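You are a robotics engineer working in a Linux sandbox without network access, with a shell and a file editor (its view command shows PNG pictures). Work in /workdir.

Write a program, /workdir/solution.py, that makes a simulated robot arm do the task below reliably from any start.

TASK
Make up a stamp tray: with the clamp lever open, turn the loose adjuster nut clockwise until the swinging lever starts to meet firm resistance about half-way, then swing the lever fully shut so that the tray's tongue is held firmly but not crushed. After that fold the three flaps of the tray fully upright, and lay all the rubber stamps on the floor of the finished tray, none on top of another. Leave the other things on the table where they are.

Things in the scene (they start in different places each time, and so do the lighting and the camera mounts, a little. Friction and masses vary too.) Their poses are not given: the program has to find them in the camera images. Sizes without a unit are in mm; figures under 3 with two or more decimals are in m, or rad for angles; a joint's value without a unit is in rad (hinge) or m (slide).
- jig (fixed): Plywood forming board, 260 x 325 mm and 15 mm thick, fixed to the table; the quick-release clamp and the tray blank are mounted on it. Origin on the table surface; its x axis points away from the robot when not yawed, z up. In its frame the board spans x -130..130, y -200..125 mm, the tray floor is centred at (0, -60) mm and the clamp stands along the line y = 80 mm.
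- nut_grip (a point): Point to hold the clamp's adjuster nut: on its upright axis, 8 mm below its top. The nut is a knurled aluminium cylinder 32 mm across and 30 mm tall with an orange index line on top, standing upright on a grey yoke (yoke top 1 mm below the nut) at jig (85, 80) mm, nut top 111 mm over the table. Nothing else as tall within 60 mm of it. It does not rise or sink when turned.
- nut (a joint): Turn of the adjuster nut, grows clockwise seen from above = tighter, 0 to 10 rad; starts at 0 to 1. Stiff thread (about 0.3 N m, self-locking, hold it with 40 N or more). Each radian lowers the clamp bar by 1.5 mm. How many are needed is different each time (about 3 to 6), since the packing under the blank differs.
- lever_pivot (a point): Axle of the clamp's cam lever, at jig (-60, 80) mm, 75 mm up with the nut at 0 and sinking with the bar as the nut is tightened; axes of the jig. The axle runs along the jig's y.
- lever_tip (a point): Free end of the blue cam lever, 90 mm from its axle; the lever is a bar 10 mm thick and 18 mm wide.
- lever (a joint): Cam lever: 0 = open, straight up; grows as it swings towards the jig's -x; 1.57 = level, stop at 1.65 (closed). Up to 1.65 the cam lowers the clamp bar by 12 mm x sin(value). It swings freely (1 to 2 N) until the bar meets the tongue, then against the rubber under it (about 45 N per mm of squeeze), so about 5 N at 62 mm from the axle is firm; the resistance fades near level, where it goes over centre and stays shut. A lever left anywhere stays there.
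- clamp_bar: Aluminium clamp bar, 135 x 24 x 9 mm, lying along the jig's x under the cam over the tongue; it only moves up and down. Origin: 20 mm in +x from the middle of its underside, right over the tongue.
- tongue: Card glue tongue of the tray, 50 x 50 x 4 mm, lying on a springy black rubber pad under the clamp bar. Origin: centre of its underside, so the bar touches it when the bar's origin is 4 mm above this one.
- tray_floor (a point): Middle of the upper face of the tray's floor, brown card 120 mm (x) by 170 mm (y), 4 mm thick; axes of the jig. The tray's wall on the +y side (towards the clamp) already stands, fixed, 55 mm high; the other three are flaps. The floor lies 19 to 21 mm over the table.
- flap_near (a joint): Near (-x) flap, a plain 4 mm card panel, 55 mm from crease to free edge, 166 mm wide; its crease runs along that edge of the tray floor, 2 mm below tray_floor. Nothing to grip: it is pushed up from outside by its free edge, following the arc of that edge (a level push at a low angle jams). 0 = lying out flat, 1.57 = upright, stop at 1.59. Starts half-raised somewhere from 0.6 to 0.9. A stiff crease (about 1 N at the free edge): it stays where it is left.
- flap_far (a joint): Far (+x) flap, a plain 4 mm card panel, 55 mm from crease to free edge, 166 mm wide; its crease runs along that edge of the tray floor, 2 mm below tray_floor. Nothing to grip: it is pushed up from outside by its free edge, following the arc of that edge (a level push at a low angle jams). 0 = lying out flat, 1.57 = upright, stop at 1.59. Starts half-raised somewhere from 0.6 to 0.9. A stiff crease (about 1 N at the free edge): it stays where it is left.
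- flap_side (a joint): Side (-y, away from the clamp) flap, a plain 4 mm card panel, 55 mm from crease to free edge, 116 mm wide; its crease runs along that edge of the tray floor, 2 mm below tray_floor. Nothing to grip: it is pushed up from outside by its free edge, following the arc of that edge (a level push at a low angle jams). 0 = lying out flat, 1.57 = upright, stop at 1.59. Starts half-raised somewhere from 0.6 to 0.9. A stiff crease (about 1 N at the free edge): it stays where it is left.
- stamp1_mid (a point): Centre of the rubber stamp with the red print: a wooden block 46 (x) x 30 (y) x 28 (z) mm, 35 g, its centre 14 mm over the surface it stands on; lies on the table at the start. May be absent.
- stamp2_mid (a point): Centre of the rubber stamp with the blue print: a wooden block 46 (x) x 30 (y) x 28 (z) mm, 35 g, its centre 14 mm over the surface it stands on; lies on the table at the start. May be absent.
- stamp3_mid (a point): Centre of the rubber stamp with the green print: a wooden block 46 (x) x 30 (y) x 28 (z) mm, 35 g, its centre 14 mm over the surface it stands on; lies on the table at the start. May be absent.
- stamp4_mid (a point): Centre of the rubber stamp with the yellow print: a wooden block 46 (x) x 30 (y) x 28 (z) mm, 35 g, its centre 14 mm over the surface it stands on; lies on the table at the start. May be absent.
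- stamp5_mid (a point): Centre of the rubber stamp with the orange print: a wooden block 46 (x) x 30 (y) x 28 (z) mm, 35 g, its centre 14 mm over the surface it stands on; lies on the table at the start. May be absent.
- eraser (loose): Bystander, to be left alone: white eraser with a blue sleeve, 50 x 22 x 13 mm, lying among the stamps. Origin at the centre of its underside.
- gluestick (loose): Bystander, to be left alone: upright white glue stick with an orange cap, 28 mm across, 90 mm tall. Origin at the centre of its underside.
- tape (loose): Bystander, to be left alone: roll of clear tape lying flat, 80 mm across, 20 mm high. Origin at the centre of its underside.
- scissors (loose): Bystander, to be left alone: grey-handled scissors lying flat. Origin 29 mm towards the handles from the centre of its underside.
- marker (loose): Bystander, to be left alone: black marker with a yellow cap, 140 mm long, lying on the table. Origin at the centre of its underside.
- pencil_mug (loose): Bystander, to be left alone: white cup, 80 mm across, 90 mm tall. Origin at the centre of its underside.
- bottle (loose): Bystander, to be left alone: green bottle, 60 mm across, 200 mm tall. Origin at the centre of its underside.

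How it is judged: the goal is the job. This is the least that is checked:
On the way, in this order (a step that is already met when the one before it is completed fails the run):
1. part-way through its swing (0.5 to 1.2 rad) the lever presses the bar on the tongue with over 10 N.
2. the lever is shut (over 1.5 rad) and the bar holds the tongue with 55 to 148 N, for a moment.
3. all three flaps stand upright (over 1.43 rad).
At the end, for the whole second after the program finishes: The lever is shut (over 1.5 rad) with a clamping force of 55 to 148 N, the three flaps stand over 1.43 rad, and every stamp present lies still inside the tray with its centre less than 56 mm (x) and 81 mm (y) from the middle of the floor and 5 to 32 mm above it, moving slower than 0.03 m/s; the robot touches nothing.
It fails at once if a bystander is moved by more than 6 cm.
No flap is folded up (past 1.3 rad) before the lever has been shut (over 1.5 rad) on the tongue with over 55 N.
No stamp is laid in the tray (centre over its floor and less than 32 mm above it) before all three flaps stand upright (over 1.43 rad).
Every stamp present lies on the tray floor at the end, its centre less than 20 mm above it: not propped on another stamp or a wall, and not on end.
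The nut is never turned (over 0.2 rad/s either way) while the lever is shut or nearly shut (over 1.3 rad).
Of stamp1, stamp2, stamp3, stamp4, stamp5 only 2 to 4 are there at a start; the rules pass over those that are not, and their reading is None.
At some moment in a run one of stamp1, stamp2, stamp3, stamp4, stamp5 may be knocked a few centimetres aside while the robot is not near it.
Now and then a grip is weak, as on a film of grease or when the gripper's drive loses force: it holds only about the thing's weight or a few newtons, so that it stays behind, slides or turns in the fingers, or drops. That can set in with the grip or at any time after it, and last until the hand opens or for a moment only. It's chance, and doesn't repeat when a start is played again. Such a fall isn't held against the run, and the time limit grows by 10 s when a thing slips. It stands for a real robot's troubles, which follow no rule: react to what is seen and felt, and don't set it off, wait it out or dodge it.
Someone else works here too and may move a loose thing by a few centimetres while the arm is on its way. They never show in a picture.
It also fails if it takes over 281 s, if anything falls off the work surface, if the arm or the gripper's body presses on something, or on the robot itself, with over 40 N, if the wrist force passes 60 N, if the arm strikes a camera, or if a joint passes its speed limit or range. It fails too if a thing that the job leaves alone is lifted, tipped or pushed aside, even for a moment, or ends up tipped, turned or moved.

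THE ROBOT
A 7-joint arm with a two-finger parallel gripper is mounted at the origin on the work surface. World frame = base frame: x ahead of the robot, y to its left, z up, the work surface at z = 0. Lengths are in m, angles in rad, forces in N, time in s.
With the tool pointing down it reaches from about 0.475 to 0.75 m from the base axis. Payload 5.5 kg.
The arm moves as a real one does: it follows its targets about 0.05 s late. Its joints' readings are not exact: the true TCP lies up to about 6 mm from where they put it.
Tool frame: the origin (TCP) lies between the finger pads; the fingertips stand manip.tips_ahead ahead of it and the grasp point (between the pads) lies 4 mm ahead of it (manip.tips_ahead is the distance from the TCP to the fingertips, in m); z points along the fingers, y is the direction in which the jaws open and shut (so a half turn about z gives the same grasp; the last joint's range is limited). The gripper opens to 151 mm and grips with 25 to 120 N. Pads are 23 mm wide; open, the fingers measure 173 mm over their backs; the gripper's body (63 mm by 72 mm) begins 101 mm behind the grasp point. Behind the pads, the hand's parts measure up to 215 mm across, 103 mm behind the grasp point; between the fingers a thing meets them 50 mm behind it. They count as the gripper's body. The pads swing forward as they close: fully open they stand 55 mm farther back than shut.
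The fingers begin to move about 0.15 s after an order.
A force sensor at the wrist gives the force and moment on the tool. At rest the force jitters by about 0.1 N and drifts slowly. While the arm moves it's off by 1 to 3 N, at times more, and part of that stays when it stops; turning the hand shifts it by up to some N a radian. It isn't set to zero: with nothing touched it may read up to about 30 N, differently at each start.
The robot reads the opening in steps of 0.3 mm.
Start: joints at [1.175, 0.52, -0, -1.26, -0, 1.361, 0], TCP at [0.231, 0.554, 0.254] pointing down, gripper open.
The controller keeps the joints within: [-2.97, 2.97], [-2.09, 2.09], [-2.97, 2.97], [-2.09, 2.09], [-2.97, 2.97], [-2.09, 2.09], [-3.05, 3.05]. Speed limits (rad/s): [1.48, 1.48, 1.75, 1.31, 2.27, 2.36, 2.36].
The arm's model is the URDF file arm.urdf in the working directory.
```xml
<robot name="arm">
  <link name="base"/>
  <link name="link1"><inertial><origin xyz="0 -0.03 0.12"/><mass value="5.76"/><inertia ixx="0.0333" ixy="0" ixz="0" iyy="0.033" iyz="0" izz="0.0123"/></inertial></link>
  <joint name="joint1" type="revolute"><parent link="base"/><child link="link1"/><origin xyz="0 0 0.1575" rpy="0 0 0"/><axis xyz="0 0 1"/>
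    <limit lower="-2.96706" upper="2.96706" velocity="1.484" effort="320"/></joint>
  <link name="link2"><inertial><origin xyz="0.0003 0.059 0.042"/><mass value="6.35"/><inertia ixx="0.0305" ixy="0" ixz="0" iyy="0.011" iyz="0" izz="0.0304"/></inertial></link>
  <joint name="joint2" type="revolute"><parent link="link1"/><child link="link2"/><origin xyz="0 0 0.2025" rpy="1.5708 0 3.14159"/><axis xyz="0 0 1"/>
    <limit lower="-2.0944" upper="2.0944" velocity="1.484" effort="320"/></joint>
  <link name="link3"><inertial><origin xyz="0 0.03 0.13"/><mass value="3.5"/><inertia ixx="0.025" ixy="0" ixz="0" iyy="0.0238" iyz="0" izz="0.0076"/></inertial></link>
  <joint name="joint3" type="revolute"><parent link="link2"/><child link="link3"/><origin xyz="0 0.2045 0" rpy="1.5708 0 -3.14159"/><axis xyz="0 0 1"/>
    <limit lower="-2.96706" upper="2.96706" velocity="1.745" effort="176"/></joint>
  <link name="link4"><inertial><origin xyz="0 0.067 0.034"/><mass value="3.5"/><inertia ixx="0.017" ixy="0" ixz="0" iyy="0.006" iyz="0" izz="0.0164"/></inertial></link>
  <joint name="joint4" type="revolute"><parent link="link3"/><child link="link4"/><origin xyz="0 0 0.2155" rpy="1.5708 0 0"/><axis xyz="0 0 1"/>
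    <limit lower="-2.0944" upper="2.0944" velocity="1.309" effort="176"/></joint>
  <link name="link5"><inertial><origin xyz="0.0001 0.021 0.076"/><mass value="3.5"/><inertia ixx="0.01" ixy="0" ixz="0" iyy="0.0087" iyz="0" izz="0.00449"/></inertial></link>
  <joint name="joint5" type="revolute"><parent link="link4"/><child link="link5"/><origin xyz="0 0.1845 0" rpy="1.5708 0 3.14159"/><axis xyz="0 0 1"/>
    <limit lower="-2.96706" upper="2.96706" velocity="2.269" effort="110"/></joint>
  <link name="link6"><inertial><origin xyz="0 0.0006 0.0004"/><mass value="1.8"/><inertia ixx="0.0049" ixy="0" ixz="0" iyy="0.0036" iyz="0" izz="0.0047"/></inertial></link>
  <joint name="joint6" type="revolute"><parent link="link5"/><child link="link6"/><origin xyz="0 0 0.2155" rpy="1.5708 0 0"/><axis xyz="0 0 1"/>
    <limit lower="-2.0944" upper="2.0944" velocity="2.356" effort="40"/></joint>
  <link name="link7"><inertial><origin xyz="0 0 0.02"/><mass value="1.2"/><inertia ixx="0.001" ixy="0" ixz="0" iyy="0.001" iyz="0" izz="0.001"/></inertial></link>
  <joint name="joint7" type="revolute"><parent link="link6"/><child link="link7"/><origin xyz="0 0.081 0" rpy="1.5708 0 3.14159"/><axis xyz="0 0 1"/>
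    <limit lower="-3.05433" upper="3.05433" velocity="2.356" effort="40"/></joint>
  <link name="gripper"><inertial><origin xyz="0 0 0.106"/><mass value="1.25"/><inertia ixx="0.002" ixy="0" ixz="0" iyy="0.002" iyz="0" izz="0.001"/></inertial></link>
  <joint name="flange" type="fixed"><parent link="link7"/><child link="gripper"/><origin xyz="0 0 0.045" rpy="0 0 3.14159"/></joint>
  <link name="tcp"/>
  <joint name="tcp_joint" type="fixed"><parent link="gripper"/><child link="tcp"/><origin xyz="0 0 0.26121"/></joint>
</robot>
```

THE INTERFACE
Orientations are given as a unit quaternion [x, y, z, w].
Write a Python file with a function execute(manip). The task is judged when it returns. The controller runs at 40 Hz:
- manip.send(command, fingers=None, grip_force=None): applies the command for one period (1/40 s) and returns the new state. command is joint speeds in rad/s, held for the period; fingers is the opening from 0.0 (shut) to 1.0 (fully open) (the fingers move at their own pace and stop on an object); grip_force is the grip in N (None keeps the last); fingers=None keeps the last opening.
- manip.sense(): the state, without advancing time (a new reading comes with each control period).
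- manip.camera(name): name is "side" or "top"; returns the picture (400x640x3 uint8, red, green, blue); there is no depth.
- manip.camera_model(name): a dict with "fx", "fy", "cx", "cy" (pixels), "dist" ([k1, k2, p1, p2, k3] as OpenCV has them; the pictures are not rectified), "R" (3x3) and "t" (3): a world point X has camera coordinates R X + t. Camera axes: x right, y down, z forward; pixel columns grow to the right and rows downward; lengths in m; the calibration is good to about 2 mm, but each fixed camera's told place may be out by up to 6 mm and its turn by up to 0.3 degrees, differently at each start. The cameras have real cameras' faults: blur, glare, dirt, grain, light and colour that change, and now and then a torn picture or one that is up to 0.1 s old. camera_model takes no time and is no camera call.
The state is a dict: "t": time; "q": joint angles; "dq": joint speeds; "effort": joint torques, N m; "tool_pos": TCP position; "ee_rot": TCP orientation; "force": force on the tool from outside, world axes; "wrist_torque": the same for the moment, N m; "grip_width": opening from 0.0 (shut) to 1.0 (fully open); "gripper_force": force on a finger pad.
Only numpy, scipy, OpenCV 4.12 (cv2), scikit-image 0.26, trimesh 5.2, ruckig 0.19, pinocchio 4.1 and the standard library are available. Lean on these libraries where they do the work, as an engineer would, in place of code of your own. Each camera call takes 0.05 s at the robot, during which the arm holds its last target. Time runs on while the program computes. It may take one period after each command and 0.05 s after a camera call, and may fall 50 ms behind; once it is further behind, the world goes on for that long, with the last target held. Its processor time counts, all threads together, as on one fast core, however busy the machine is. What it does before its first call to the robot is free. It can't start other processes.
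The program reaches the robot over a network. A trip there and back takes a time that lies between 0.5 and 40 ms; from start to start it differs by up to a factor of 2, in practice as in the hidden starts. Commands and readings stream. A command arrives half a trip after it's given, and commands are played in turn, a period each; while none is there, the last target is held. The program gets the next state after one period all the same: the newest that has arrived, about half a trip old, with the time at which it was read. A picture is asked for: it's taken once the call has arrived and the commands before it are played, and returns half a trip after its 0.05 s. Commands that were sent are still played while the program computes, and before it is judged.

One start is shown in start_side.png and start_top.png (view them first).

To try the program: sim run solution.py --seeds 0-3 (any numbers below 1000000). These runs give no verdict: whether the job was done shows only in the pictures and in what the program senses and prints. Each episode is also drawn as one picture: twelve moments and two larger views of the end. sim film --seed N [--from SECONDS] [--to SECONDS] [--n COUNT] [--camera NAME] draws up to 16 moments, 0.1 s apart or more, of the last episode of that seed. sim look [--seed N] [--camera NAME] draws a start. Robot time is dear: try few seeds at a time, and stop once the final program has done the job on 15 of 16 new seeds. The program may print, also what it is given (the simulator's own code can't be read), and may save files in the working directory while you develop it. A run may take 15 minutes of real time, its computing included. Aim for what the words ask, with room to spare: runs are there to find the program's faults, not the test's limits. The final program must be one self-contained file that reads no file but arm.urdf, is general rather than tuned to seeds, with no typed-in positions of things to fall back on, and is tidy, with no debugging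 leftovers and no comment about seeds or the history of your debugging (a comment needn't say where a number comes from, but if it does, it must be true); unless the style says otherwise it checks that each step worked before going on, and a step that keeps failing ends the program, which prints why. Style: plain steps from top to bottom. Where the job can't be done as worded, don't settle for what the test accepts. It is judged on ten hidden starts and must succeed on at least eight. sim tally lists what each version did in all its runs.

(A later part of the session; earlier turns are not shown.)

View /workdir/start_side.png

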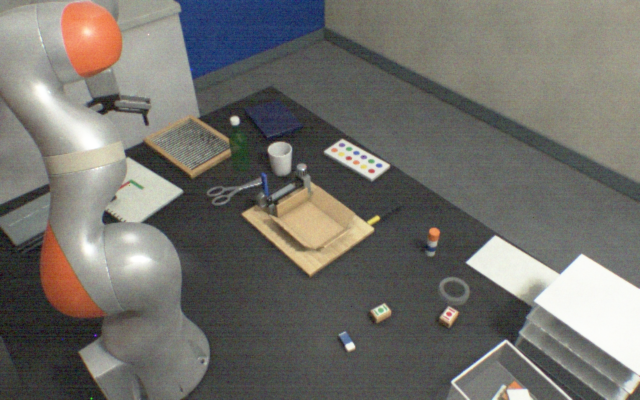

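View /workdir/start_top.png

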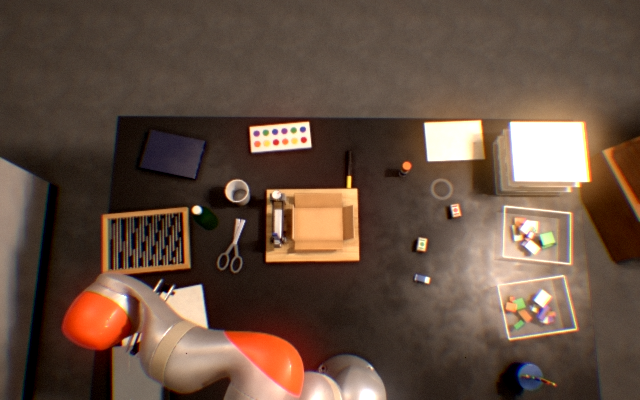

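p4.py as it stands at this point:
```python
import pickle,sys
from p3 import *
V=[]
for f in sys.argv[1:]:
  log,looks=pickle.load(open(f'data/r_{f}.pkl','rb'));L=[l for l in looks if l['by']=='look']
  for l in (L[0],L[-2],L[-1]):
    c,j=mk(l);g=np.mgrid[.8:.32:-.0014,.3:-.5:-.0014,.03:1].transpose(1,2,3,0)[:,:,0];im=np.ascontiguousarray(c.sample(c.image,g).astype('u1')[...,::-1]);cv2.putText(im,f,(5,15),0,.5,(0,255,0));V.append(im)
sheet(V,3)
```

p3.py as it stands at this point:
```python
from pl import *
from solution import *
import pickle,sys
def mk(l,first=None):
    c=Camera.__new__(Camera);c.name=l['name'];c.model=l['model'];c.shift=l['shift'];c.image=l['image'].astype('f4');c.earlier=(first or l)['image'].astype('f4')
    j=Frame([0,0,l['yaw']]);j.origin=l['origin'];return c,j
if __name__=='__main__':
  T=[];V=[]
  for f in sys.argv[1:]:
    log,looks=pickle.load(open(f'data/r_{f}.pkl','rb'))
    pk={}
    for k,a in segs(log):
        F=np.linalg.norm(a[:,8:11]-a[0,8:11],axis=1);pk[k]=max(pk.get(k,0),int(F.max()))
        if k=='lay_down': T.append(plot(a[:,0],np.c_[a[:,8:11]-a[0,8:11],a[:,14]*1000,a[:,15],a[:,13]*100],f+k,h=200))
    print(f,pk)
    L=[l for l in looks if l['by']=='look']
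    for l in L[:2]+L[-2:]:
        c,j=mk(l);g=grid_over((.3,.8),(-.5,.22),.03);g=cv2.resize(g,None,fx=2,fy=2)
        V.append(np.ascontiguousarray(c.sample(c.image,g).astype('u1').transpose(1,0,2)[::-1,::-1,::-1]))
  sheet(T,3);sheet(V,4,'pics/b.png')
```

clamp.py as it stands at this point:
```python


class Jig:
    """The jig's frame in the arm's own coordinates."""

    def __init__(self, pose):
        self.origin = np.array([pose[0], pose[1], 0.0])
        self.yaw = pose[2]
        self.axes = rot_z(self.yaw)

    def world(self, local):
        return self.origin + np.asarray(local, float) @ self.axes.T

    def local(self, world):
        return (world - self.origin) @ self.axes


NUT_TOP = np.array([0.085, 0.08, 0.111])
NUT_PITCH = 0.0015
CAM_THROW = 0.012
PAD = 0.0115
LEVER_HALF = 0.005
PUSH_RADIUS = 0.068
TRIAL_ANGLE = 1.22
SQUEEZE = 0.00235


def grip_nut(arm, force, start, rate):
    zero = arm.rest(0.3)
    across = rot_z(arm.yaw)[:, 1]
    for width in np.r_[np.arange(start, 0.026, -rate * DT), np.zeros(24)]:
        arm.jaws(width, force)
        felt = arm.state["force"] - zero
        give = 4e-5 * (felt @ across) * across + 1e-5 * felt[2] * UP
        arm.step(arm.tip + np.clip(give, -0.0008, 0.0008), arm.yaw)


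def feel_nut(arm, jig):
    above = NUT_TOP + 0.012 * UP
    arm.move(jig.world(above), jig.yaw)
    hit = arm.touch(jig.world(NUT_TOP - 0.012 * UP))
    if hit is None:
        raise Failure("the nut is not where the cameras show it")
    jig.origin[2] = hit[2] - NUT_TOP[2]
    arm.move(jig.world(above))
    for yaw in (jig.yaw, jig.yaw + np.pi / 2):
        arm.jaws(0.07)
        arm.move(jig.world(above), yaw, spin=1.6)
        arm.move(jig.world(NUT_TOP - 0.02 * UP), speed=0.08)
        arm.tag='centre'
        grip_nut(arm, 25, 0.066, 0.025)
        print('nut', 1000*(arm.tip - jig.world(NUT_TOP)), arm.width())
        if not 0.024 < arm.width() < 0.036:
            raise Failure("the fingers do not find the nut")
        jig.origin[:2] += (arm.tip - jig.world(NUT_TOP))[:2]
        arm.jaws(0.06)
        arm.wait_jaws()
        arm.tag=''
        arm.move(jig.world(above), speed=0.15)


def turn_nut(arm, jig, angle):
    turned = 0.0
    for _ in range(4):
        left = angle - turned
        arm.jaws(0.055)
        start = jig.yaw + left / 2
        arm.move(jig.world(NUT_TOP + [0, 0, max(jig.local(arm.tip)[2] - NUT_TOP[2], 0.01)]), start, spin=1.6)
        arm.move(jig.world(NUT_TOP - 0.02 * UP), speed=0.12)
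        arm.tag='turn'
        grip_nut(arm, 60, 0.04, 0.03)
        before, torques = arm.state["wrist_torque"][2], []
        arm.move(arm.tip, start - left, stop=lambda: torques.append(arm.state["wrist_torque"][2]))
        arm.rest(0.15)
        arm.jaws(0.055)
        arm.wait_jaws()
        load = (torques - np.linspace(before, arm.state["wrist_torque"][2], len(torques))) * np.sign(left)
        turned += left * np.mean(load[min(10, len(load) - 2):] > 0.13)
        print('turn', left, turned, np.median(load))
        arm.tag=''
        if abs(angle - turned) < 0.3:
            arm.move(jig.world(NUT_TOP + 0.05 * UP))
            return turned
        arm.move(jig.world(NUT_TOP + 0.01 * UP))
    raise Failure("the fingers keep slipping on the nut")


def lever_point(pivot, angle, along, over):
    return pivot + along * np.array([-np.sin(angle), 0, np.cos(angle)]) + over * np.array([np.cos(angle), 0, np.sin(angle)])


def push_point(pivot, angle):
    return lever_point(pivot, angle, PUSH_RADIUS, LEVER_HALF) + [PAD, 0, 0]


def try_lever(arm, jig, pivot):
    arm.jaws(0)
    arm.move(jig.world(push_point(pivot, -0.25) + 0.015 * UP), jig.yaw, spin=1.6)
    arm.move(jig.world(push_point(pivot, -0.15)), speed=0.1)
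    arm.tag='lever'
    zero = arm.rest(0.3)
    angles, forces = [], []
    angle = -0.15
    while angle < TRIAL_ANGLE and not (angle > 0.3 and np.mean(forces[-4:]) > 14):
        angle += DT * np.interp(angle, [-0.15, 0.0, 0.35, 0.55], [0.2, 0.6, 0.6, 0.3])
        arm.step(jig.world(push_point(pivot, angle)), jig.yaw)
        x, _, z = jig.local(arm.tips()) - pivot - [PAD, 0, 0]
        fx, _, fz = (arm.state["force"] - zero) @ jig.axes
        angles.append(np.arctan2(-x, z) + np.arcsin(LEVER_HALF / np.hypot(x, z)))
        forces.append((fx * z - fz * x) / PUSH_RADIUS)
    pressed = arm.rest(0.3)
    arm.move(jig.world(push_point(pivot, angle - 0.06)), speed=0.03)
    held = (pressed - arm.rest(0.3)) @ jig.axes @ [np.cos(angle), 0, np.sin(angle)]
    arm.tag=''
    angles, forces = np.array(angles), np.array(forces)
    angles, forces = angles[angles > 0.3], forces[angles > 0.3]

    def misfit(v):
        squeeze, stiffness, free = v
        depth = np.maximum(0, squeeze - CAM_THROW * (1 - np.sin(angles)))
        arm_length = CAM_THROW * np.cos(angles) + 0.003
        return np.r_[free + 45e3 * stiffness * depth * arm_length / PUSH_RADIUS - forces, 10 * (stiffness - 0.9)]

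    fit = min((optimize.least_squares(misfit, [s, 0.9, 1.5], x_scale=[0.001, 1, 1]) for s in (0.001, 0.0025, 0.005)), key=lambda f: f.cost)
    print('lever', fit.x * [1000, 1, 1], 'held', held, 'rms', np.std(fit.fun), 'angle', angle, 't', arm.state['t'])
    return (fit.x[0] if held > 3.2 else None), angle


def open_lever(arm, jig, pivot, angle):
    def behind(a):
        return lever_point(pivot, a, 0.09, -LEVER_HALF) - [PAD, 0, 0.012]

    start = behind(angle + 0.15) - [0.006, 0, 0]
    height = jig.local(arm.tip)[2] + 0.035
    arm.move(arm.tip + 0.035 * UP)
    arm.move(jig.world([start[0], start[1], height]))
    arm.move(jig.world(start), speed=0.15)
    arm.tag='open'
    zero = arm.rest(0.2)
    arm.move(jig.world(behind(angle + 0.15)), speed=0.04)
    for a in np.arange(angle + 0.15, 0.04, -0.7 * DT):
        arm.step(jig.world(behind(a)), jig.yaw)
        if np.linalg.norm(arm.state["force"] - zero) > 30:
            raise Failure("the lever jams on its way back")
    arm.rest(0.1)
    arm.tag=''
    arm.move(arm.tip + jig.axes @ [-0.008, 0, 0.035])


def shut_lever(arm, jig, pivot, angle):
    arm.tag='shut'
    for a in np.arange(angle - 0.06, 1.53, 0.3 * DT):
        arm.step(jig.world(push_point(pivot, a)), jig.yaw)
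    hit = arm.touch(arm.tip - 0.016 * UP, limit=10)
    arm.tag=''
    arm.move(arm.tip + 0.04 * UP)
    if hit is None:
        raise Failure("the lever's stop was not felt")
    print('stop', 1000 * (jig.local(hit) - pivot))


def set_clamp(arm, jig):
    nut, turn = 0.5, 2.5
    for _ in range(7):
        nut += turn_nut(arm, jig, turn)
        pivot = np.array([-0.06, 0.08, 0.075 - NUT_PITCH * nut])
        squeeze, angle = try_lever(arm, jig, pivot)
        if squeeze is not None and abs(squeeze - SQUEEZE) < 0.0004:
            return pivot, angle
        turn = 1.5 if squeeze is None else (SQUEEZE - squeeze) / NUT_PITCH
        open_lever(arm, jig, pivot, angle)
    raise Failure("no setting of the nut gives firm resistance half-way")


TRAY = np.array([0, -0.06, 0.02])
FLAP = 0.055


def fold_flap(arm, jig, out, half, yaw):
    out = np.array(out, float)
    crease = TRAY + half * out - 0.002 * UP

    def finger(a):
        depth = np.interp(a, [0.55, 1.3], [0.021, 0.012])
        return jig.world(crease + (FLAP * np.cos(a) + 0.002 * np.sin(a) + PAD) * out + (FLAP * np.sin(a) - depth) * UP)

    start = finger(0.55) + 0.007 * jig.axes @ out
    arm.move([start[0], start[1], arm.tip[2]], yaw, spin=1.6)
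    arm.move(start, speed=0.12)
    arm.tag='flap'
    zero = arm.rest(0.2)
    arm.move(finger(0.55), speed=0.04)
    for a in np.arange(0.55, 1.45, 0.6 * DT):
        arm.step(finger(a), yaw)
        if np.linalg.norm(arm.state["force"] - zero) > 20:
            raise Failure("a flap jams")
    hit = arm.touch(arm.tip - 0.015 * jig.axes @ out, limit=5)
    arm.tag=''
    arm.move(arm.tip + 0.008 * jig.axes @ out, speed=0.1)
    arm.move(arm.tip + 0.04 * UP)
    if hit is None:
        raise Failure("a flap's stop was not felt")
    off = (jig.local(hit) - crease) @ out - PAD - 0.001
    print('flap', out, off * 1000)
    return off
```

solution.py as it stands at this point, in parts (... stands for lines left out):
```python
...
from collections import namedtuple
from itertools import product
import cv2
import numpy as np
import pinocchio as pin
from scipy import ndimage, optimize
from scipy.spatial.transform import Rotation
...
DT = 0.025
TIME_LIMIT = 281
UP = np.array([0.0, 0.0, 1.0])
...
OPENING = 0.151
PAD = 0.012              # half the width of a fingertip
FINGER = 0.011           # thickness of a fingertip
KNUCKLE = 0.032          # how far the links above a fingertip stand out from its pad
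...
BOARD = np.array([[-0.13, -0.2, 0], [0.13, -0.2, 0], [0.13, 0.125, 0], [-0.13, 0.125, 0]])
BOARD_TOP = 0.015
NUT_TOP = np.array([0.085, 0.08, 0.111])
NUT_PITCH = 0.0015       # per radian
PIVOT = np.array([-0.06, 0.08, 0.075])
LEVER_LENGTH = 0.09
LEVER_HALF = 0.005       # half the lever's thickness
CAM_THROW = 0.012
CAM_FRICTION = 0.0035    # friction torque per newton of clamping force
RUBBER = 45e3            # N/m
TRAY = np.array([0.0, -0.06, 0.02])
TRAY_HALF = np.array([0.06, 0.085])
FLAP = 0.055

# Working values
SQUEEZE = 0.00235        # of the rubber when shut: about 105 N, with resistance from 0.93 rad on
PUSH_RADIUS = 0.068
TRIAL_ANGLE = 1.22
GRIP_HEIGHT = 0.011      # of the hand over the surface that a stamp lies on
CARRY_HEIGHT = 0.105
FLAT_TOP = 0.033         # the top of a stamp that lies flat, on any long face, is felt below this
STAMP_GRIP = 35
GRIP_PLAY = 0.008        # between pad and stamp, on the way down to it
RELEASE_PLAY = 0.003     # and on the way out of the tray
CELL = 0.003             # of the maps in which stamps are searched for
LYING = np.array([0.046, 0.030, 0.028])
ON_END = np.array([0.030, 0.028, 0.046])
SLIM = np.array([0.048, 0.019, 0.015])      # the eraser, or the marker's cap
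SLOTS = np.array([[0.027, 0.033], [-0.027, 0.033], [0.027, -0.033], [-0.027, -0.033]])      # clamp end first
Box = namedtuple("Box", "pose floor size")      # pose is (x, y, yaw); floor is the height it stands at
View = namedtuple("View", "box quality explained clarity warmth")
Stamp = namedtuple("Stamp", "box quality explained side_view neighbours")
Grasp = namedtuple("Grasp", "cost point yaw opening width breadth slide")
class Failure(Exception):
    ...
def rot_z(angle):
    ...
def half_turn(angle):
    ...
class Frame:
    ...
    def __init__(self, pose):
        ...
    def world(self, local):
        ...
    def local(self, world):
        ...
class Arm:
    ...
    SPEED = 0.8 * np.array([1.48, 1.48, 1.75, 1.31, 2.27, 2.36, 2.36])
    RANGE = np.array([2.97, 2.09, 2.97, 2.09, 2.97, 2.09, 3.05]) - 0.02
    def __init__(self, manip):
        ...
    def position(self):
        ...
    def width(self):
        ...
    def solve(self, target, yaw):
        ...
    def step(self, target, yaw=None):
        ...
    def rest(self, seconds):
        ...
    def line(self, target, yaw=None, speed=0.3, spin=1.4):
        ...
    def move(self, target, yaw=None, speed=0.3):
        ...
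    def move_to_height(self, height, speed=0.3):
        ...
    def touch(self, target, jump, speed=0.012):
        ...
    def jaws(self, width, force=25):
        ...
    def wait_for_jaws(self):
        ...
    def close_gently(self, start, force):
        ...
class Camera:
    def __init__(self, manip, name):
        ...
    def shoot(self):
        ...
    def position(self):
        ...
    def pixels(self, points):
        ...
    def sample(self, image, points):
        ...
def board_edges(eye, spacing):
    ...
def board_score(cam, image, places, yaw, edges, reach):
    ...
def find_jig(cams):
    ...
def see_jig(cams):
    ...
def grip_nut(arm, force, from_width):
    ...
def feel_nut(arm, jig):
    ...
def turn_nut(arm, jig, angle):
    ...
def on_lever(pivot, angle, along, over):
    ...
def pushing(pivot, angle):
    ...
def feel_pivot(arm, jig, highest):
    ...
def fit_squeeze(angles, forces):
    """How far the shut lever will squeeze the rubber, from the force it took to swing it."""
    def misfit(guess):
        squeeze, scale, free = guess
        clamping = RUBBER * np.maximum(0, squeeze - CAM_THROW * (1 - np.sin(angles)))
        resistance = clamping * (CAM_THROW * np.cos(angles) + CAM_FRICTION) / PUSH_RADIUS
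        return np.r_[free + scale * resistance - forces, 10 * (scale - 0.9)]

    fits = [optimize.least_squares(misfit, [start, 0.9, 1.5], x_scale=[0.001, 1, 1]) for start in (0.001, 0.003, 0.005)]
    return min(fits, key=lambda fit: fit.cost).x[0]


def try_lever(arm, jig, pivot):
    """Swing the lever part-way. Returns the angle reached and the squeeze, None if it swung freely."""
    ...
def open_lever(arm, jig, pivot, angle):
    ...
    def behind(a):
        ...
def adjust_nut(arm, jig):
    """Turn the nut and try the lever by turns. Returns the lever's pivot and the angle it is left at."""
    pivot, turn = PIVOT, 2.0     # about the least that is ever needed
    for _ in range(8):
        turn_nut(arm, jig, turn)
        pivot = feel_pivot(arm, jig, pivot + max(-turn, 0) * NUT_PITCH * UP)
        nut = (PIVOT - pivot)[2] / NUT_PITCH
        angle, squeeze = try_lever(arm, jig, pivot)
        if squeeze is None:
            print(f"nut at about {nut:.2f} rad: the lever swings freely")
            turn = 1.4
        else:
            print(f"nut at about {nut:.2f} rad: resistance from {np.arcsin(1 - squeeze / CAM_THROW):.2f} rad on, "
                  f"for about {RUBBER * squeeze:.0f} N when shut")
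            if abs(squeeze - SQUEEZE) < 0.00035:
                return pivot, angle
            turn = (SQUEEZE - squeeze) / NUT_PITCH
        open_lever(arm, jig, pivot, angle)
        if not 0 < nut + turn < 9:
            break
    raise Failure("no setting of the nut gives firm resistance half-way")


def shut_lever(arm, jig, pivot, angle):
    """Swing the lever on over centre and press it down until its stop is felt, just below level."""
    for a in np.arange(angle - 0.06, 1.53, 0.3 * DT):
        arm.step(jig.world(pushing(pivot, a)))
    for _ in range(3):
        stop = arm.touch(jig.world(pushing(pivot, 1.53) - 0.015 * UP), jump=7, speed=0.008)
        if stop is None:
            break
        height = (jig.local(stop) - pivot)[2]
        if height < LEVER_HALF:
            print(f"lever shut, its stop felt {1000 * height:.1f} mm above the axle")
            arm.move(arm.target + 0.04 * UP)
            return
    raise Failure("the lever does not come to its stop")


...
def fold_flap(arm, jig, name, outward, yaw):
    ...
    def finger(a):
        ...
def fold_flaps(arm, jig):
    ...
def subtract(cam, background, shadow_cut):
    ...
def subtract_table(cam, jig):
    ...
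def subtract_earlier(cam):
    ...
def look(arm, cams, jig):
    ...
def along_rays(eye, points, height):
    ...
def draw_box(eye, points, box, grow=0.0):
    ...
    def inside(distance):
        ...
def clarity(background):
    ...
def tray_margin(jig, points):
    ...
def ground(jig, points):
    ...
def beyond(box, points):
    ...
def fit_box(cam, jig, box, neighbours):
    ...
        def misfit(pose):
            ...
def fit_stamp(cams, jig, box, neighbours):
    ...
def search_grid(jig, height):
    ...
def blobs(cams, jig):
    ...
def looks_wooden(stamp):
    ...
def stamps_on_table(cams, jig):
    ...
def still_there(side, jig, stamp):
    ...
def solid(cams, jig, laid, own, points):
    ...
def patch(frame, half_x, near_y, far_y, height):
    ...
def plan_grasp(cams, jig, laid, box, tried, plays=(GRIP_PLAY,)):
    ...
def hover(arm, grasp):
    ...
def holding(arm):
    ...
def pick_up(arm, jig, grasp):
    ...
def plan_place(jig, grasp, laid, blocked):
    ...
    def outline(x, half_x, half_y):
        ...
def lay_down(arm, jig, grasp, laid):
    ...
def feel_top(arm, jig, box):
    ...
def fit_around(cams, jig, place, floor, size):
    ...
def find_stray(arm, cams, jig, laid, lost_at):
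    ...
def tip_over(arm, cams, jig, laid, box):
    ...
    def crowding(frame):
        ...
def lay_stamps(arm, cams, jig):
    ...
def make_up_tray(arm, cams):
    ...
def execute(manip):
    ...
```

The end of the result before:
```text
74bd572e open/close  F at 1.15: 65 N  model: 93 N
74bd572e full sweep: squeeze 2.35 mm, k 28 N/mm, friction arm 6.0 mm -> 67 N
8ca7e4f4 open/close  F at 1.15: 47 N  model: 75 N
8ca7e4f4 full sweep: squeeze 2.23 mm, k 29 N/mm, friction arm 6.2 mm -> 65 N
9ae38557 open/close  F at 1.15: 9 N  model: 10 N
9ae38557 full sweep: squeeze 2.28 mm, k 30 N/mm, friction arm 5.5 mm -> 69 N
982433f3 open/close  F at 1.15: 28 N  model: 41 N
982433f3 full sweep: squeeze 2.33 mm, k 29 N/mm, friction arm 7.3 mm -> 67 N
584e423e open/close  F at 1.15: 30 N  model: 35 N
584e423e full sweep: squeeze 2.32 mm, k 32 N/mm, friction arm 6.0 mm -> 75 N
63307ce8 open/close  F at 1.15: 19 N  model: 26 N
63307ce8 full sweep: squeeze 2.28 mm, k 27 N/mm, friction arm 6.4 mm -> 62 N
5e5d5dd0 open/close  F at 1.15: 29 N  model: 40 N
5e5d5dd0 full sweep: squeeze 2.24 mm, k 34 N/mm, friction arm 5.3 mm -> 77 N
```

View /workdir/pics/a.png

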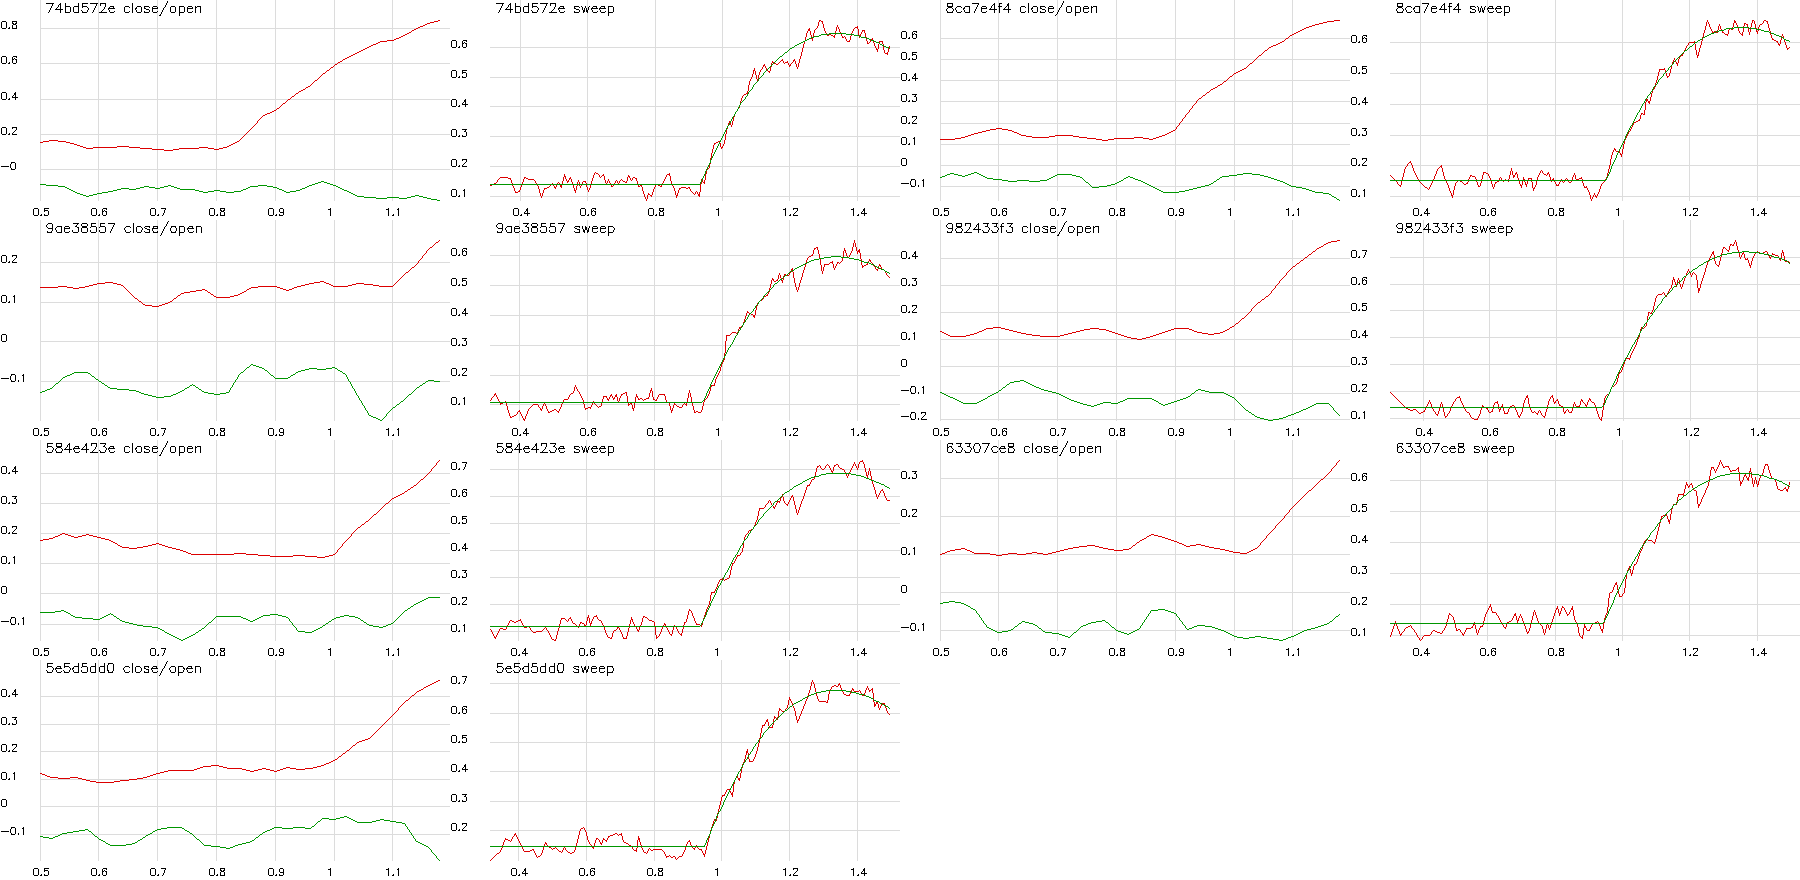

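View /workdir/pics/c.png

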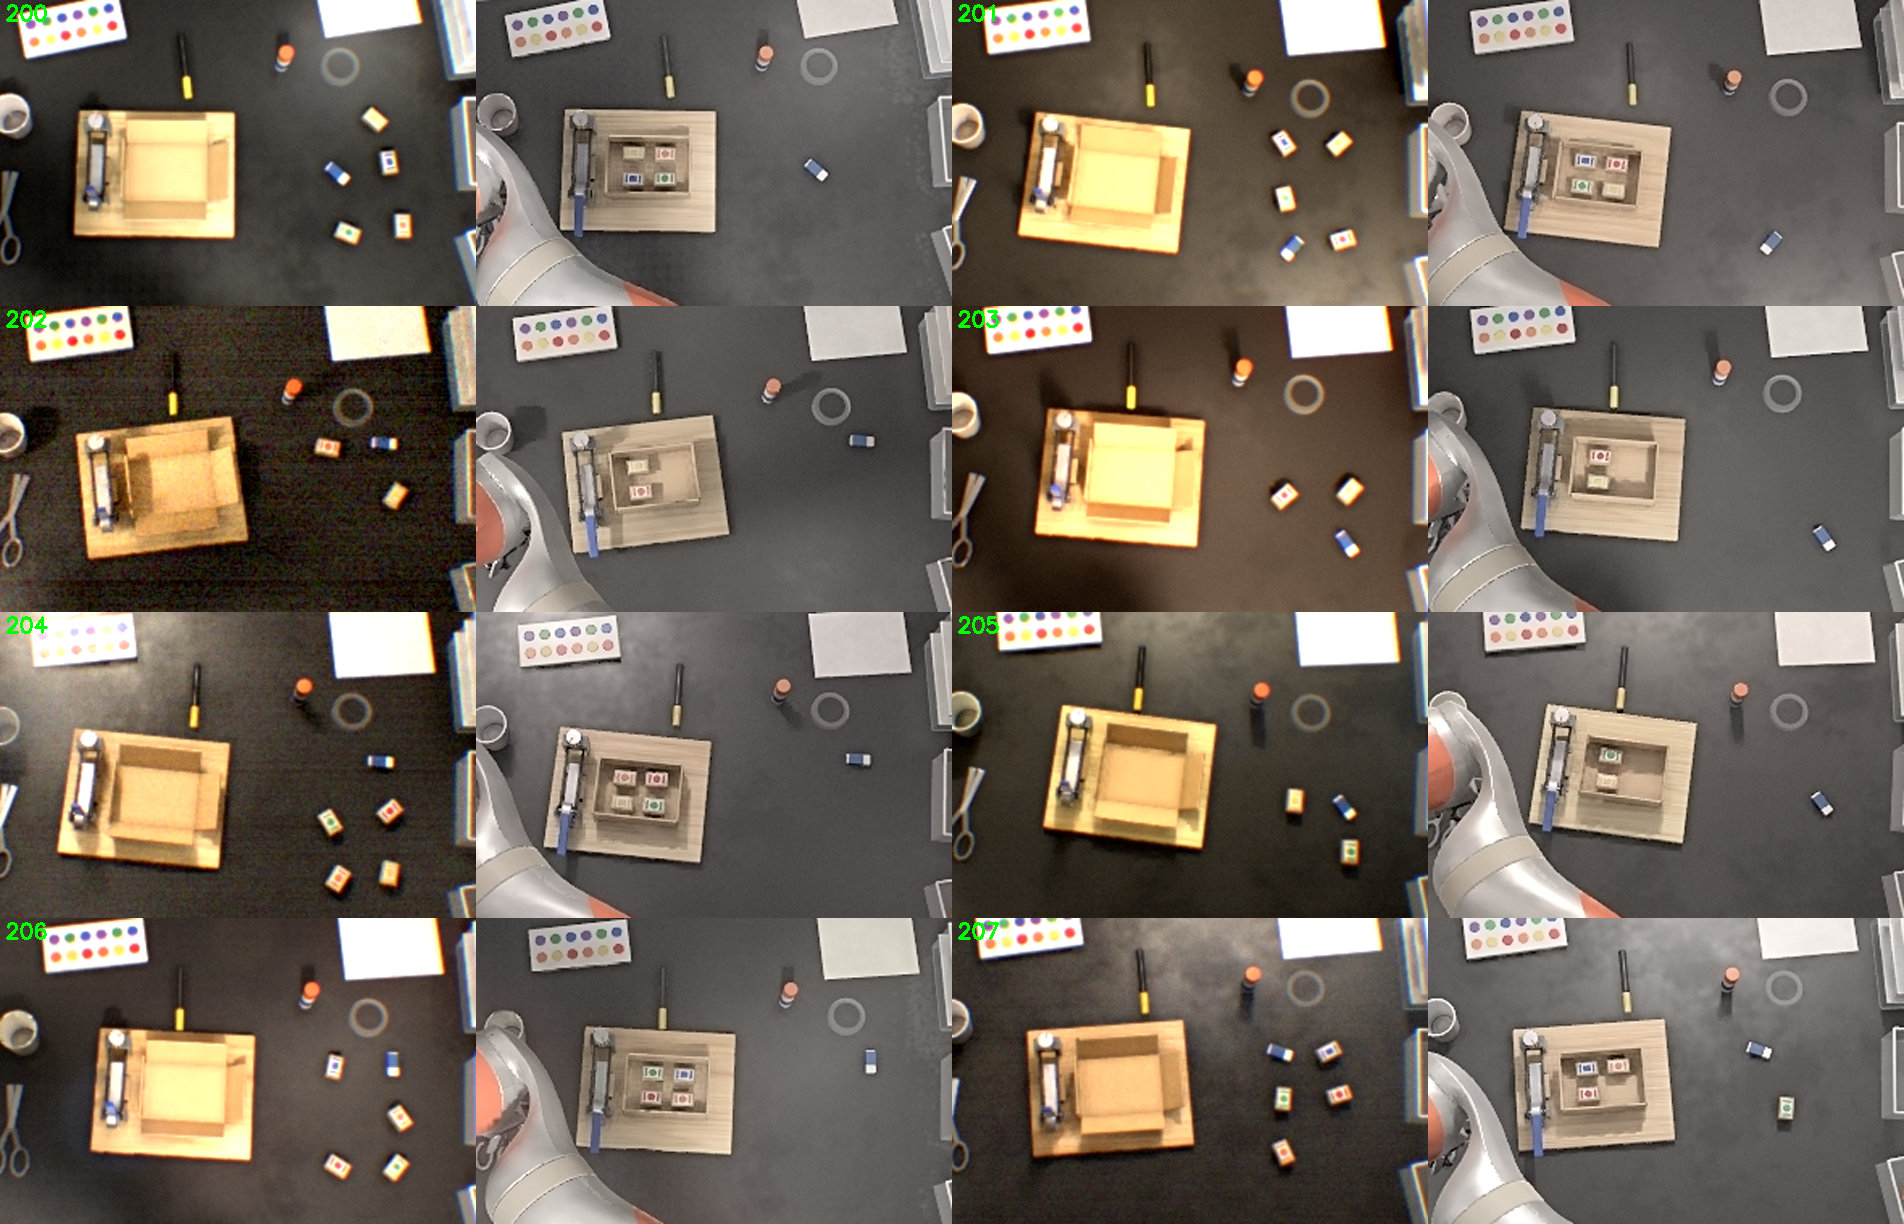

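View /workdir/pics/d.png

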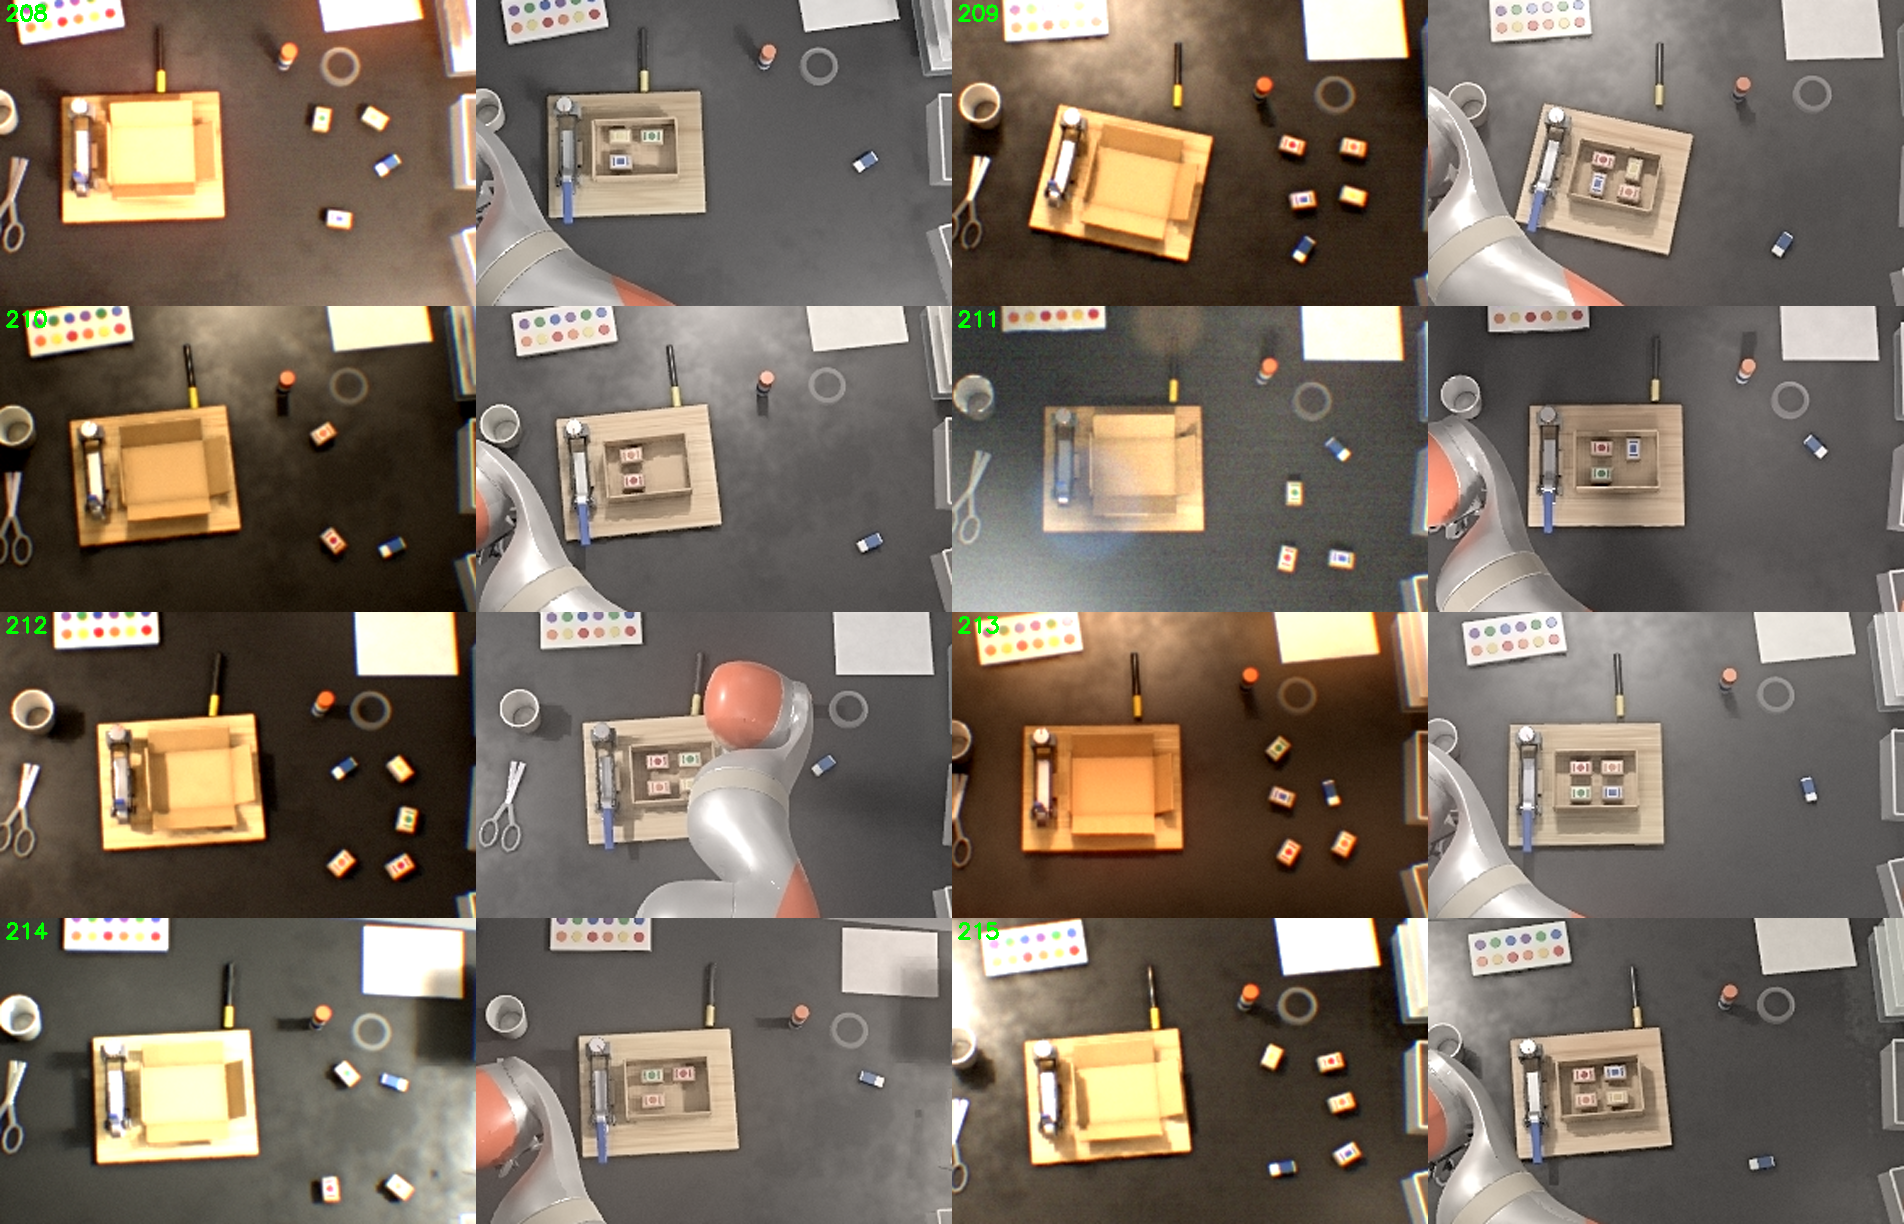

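```bash
cd /workdir; python - <<'E'
s=open('solution.py').read()
def rep(a,b):
    global s
    assert a in s,a
    s=s.replace(a,b)
rep("CAM_FRICTION = 0.0035    #","CAM_FRICTION = 0.006     #")
rep("RUBBER = 45e3            # N/m","RUBBER = 30e3            # N/m as measured through the lever; the nominal figure is 45e3")
rep("SQUEEZE = 0.00235        # of the rubber when shut: about 105 N, with resistance from 0.93 rad on","SQUEEZE = 0.0029         # when shut: resistance from 0.86 rad on, and 87 N (130 N by the nominal figure)")
rep("10 * (scale - 0.9)","10 * (scale - 1)");rep("[start, 0.9, 1.5]","[start, 1.0, 1.5]")
rep("SQUEEZE) < 0.00035","SQUEEZE) < 0.0002")
rep("PIVOT, 2.0 ","PIVOT, 2.2 ")
rep("if height < LEVER_HALF:","if height < LEVER_HALF - 0.002:")
rep("            turn = 1.4\n","            turn = 1.5\n")
open('solution.py','w').write(s)
E
grep -A22 'seed 207: ran' f1.txt | grep 'in the tray'; cat solution.py harness.py > x.py; sim run x.py --seeds 207 | tee o.txt; f=$(grep -o 'r_[0-9a-f]*' o.txt | cut -c3-); python p4.py $f
cat > t6.py <<'E'
import pickle,sys
from p3 import *
np.set_printoptions(precision=3,suppress=True,linewidth=200)
L=[l for l in pickle.load(open(f'data/r_{sys.argv[1]}.pkl','rb'))[1] if l['by']=='look']
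for i in (0,len(L)-2):
    cams=[]
    for k in(0,1):
        c,jig=mk(L[i+k]);subtract_table(c,jig);cams.append(c)
    B=blobs(cams,jig)
    for b in B:
        if not(.33<b.pose[0]<.67 and -.46<b.pose[1]<-.2):continue
        near=[o for o in B if 0<np.hypot(*(o.pose-b.pose)[:2])<.08]
        print(b.pose,[round(float(fit_stamp(cams,jig,b._replace(size=z),near).quality),2) for z in(LYING,ON_END,SLIM)],[(v.box.pose,np.r_[v.quality,v.clarity,v.warmth]) for v in[fit_box(c,jig,b,near) for c in cams]])
    print()
E
python t6.py $f | sed 's/array//g'
```

View /workdir/pics/a.png

```text
    0 in the tray, 3 on the table
    1 in the tray, 2 on the table
    2 in the tray, 1 on the table
    3 in the tray, 0 on the table
seed 207: ran (133.9 s, 2.79 s of it while the program computed)
  peaks (forces smoothed over 0.04 s; joint_speed as a share of its limit): {'wrist_N': 23.66, 'joint_speed': 0.78}; upsets: ['stamp3 knocked at 46.0 s', 'stamp1 was moved 16 mm at 73.2 s']
  printed:
    nut at about 2.88 rad: resistance from 0.96 rad on, for about 65 N when shut
    nut at about 3.38 rad: resistance from 0.87 rad on, for about 86 N when shut
    lever shut, its stop felt 1.3 mm above the axle
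    near flap upright, its stop felt -0.8 mm from where expected
    far flap upright, its stop felt +1.3 mm from where expected
    side flap upright, its stop felt +1.9 mm from where expected
    0 in the tray, 3 on the table
       place [27. 33.  0.] w 0.046 slide 0.000 cost 0.00 t 80
    1 in the tray, 2 on the table
       place [-27.  33.   0.] w 0.046 slide 0.000 cost 0.00 t 100
    2 in the tray, 1 on the table
       place [ 27. -33.   0.] w 0.046 slide 0.000 cost 0.00 t 121
    3 in the tray, 0 on the table
    the tray is made up
    data/r_d1b925ae.pkl
seed 207 drawn, picture: /workdir/pics/film_59_207.png
1 run
[ 0.602 -0.37   2.094] [0.84, 0.51, 0.63] [(([ 0.6  , -0.37 ,  2.003]), ([0.83 , 1.   , 0.349])), (([ 0.599, -0.369,  2.012]), ([0.845, 1.   , 0.204]))]
[ 0.479 -0.316  0.   ] [0.84, 0.63, 0.6] [(([ 0.477, -0.317, -0.148]), ([0.865, 1.   , 0.455])), (([ 0.475, -0.317, -0.138]), ([0.813, 1.   , 0.131]))]
[ 0.398 -0.262  0.262] [0.89, 0.68, 0.66] [(([ 0.397, -0.262,  0.314]), ([0.886, 1.   , 0.52 ])), (([ 0.396, -0.262,  0.361]), ([0.893, 1.   , 0.261]))]
[ 0.512 -0.385  1.833] [0.85, 0.63, 0.67] [(([ 0.509, -0.384,  1.833]), ([0.866, 1.   , 0.644])), (([ 0.508, -0.383,  1.825]), ([0.839, 1.   , 0.211]))]
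[ 0.599 -0.274  1.571] [0.58, 0.47, 0.69] [(([ 0.601, -0.27 ,  4.309]), ([ 0.508,  1.   , -0.072])), (([ 0.598, -0.266,  4.499]), ([0.657, 1.   , 0.028]))]

[ 0.479 -0.316  0.   ] [0.84, 0.63, 0.6] [(([ 0.477, -0.317, -0.148]), ([0.866, 1.   , 0.417])), (([ 0.475, -0.317, -0.143]), ([0.818, 1.   , 0.126]))]
[ 0.599 -0.274  1.571] [0.58, 0.46, 0.69] [(([ 0.601, -0.27 ,  4.31 ]), ([ 0.506,  1.   , -0.073])), (([ 0.598, -0.266,  4.473]), ([0.655, 1.   , 0.03 ]))]
```

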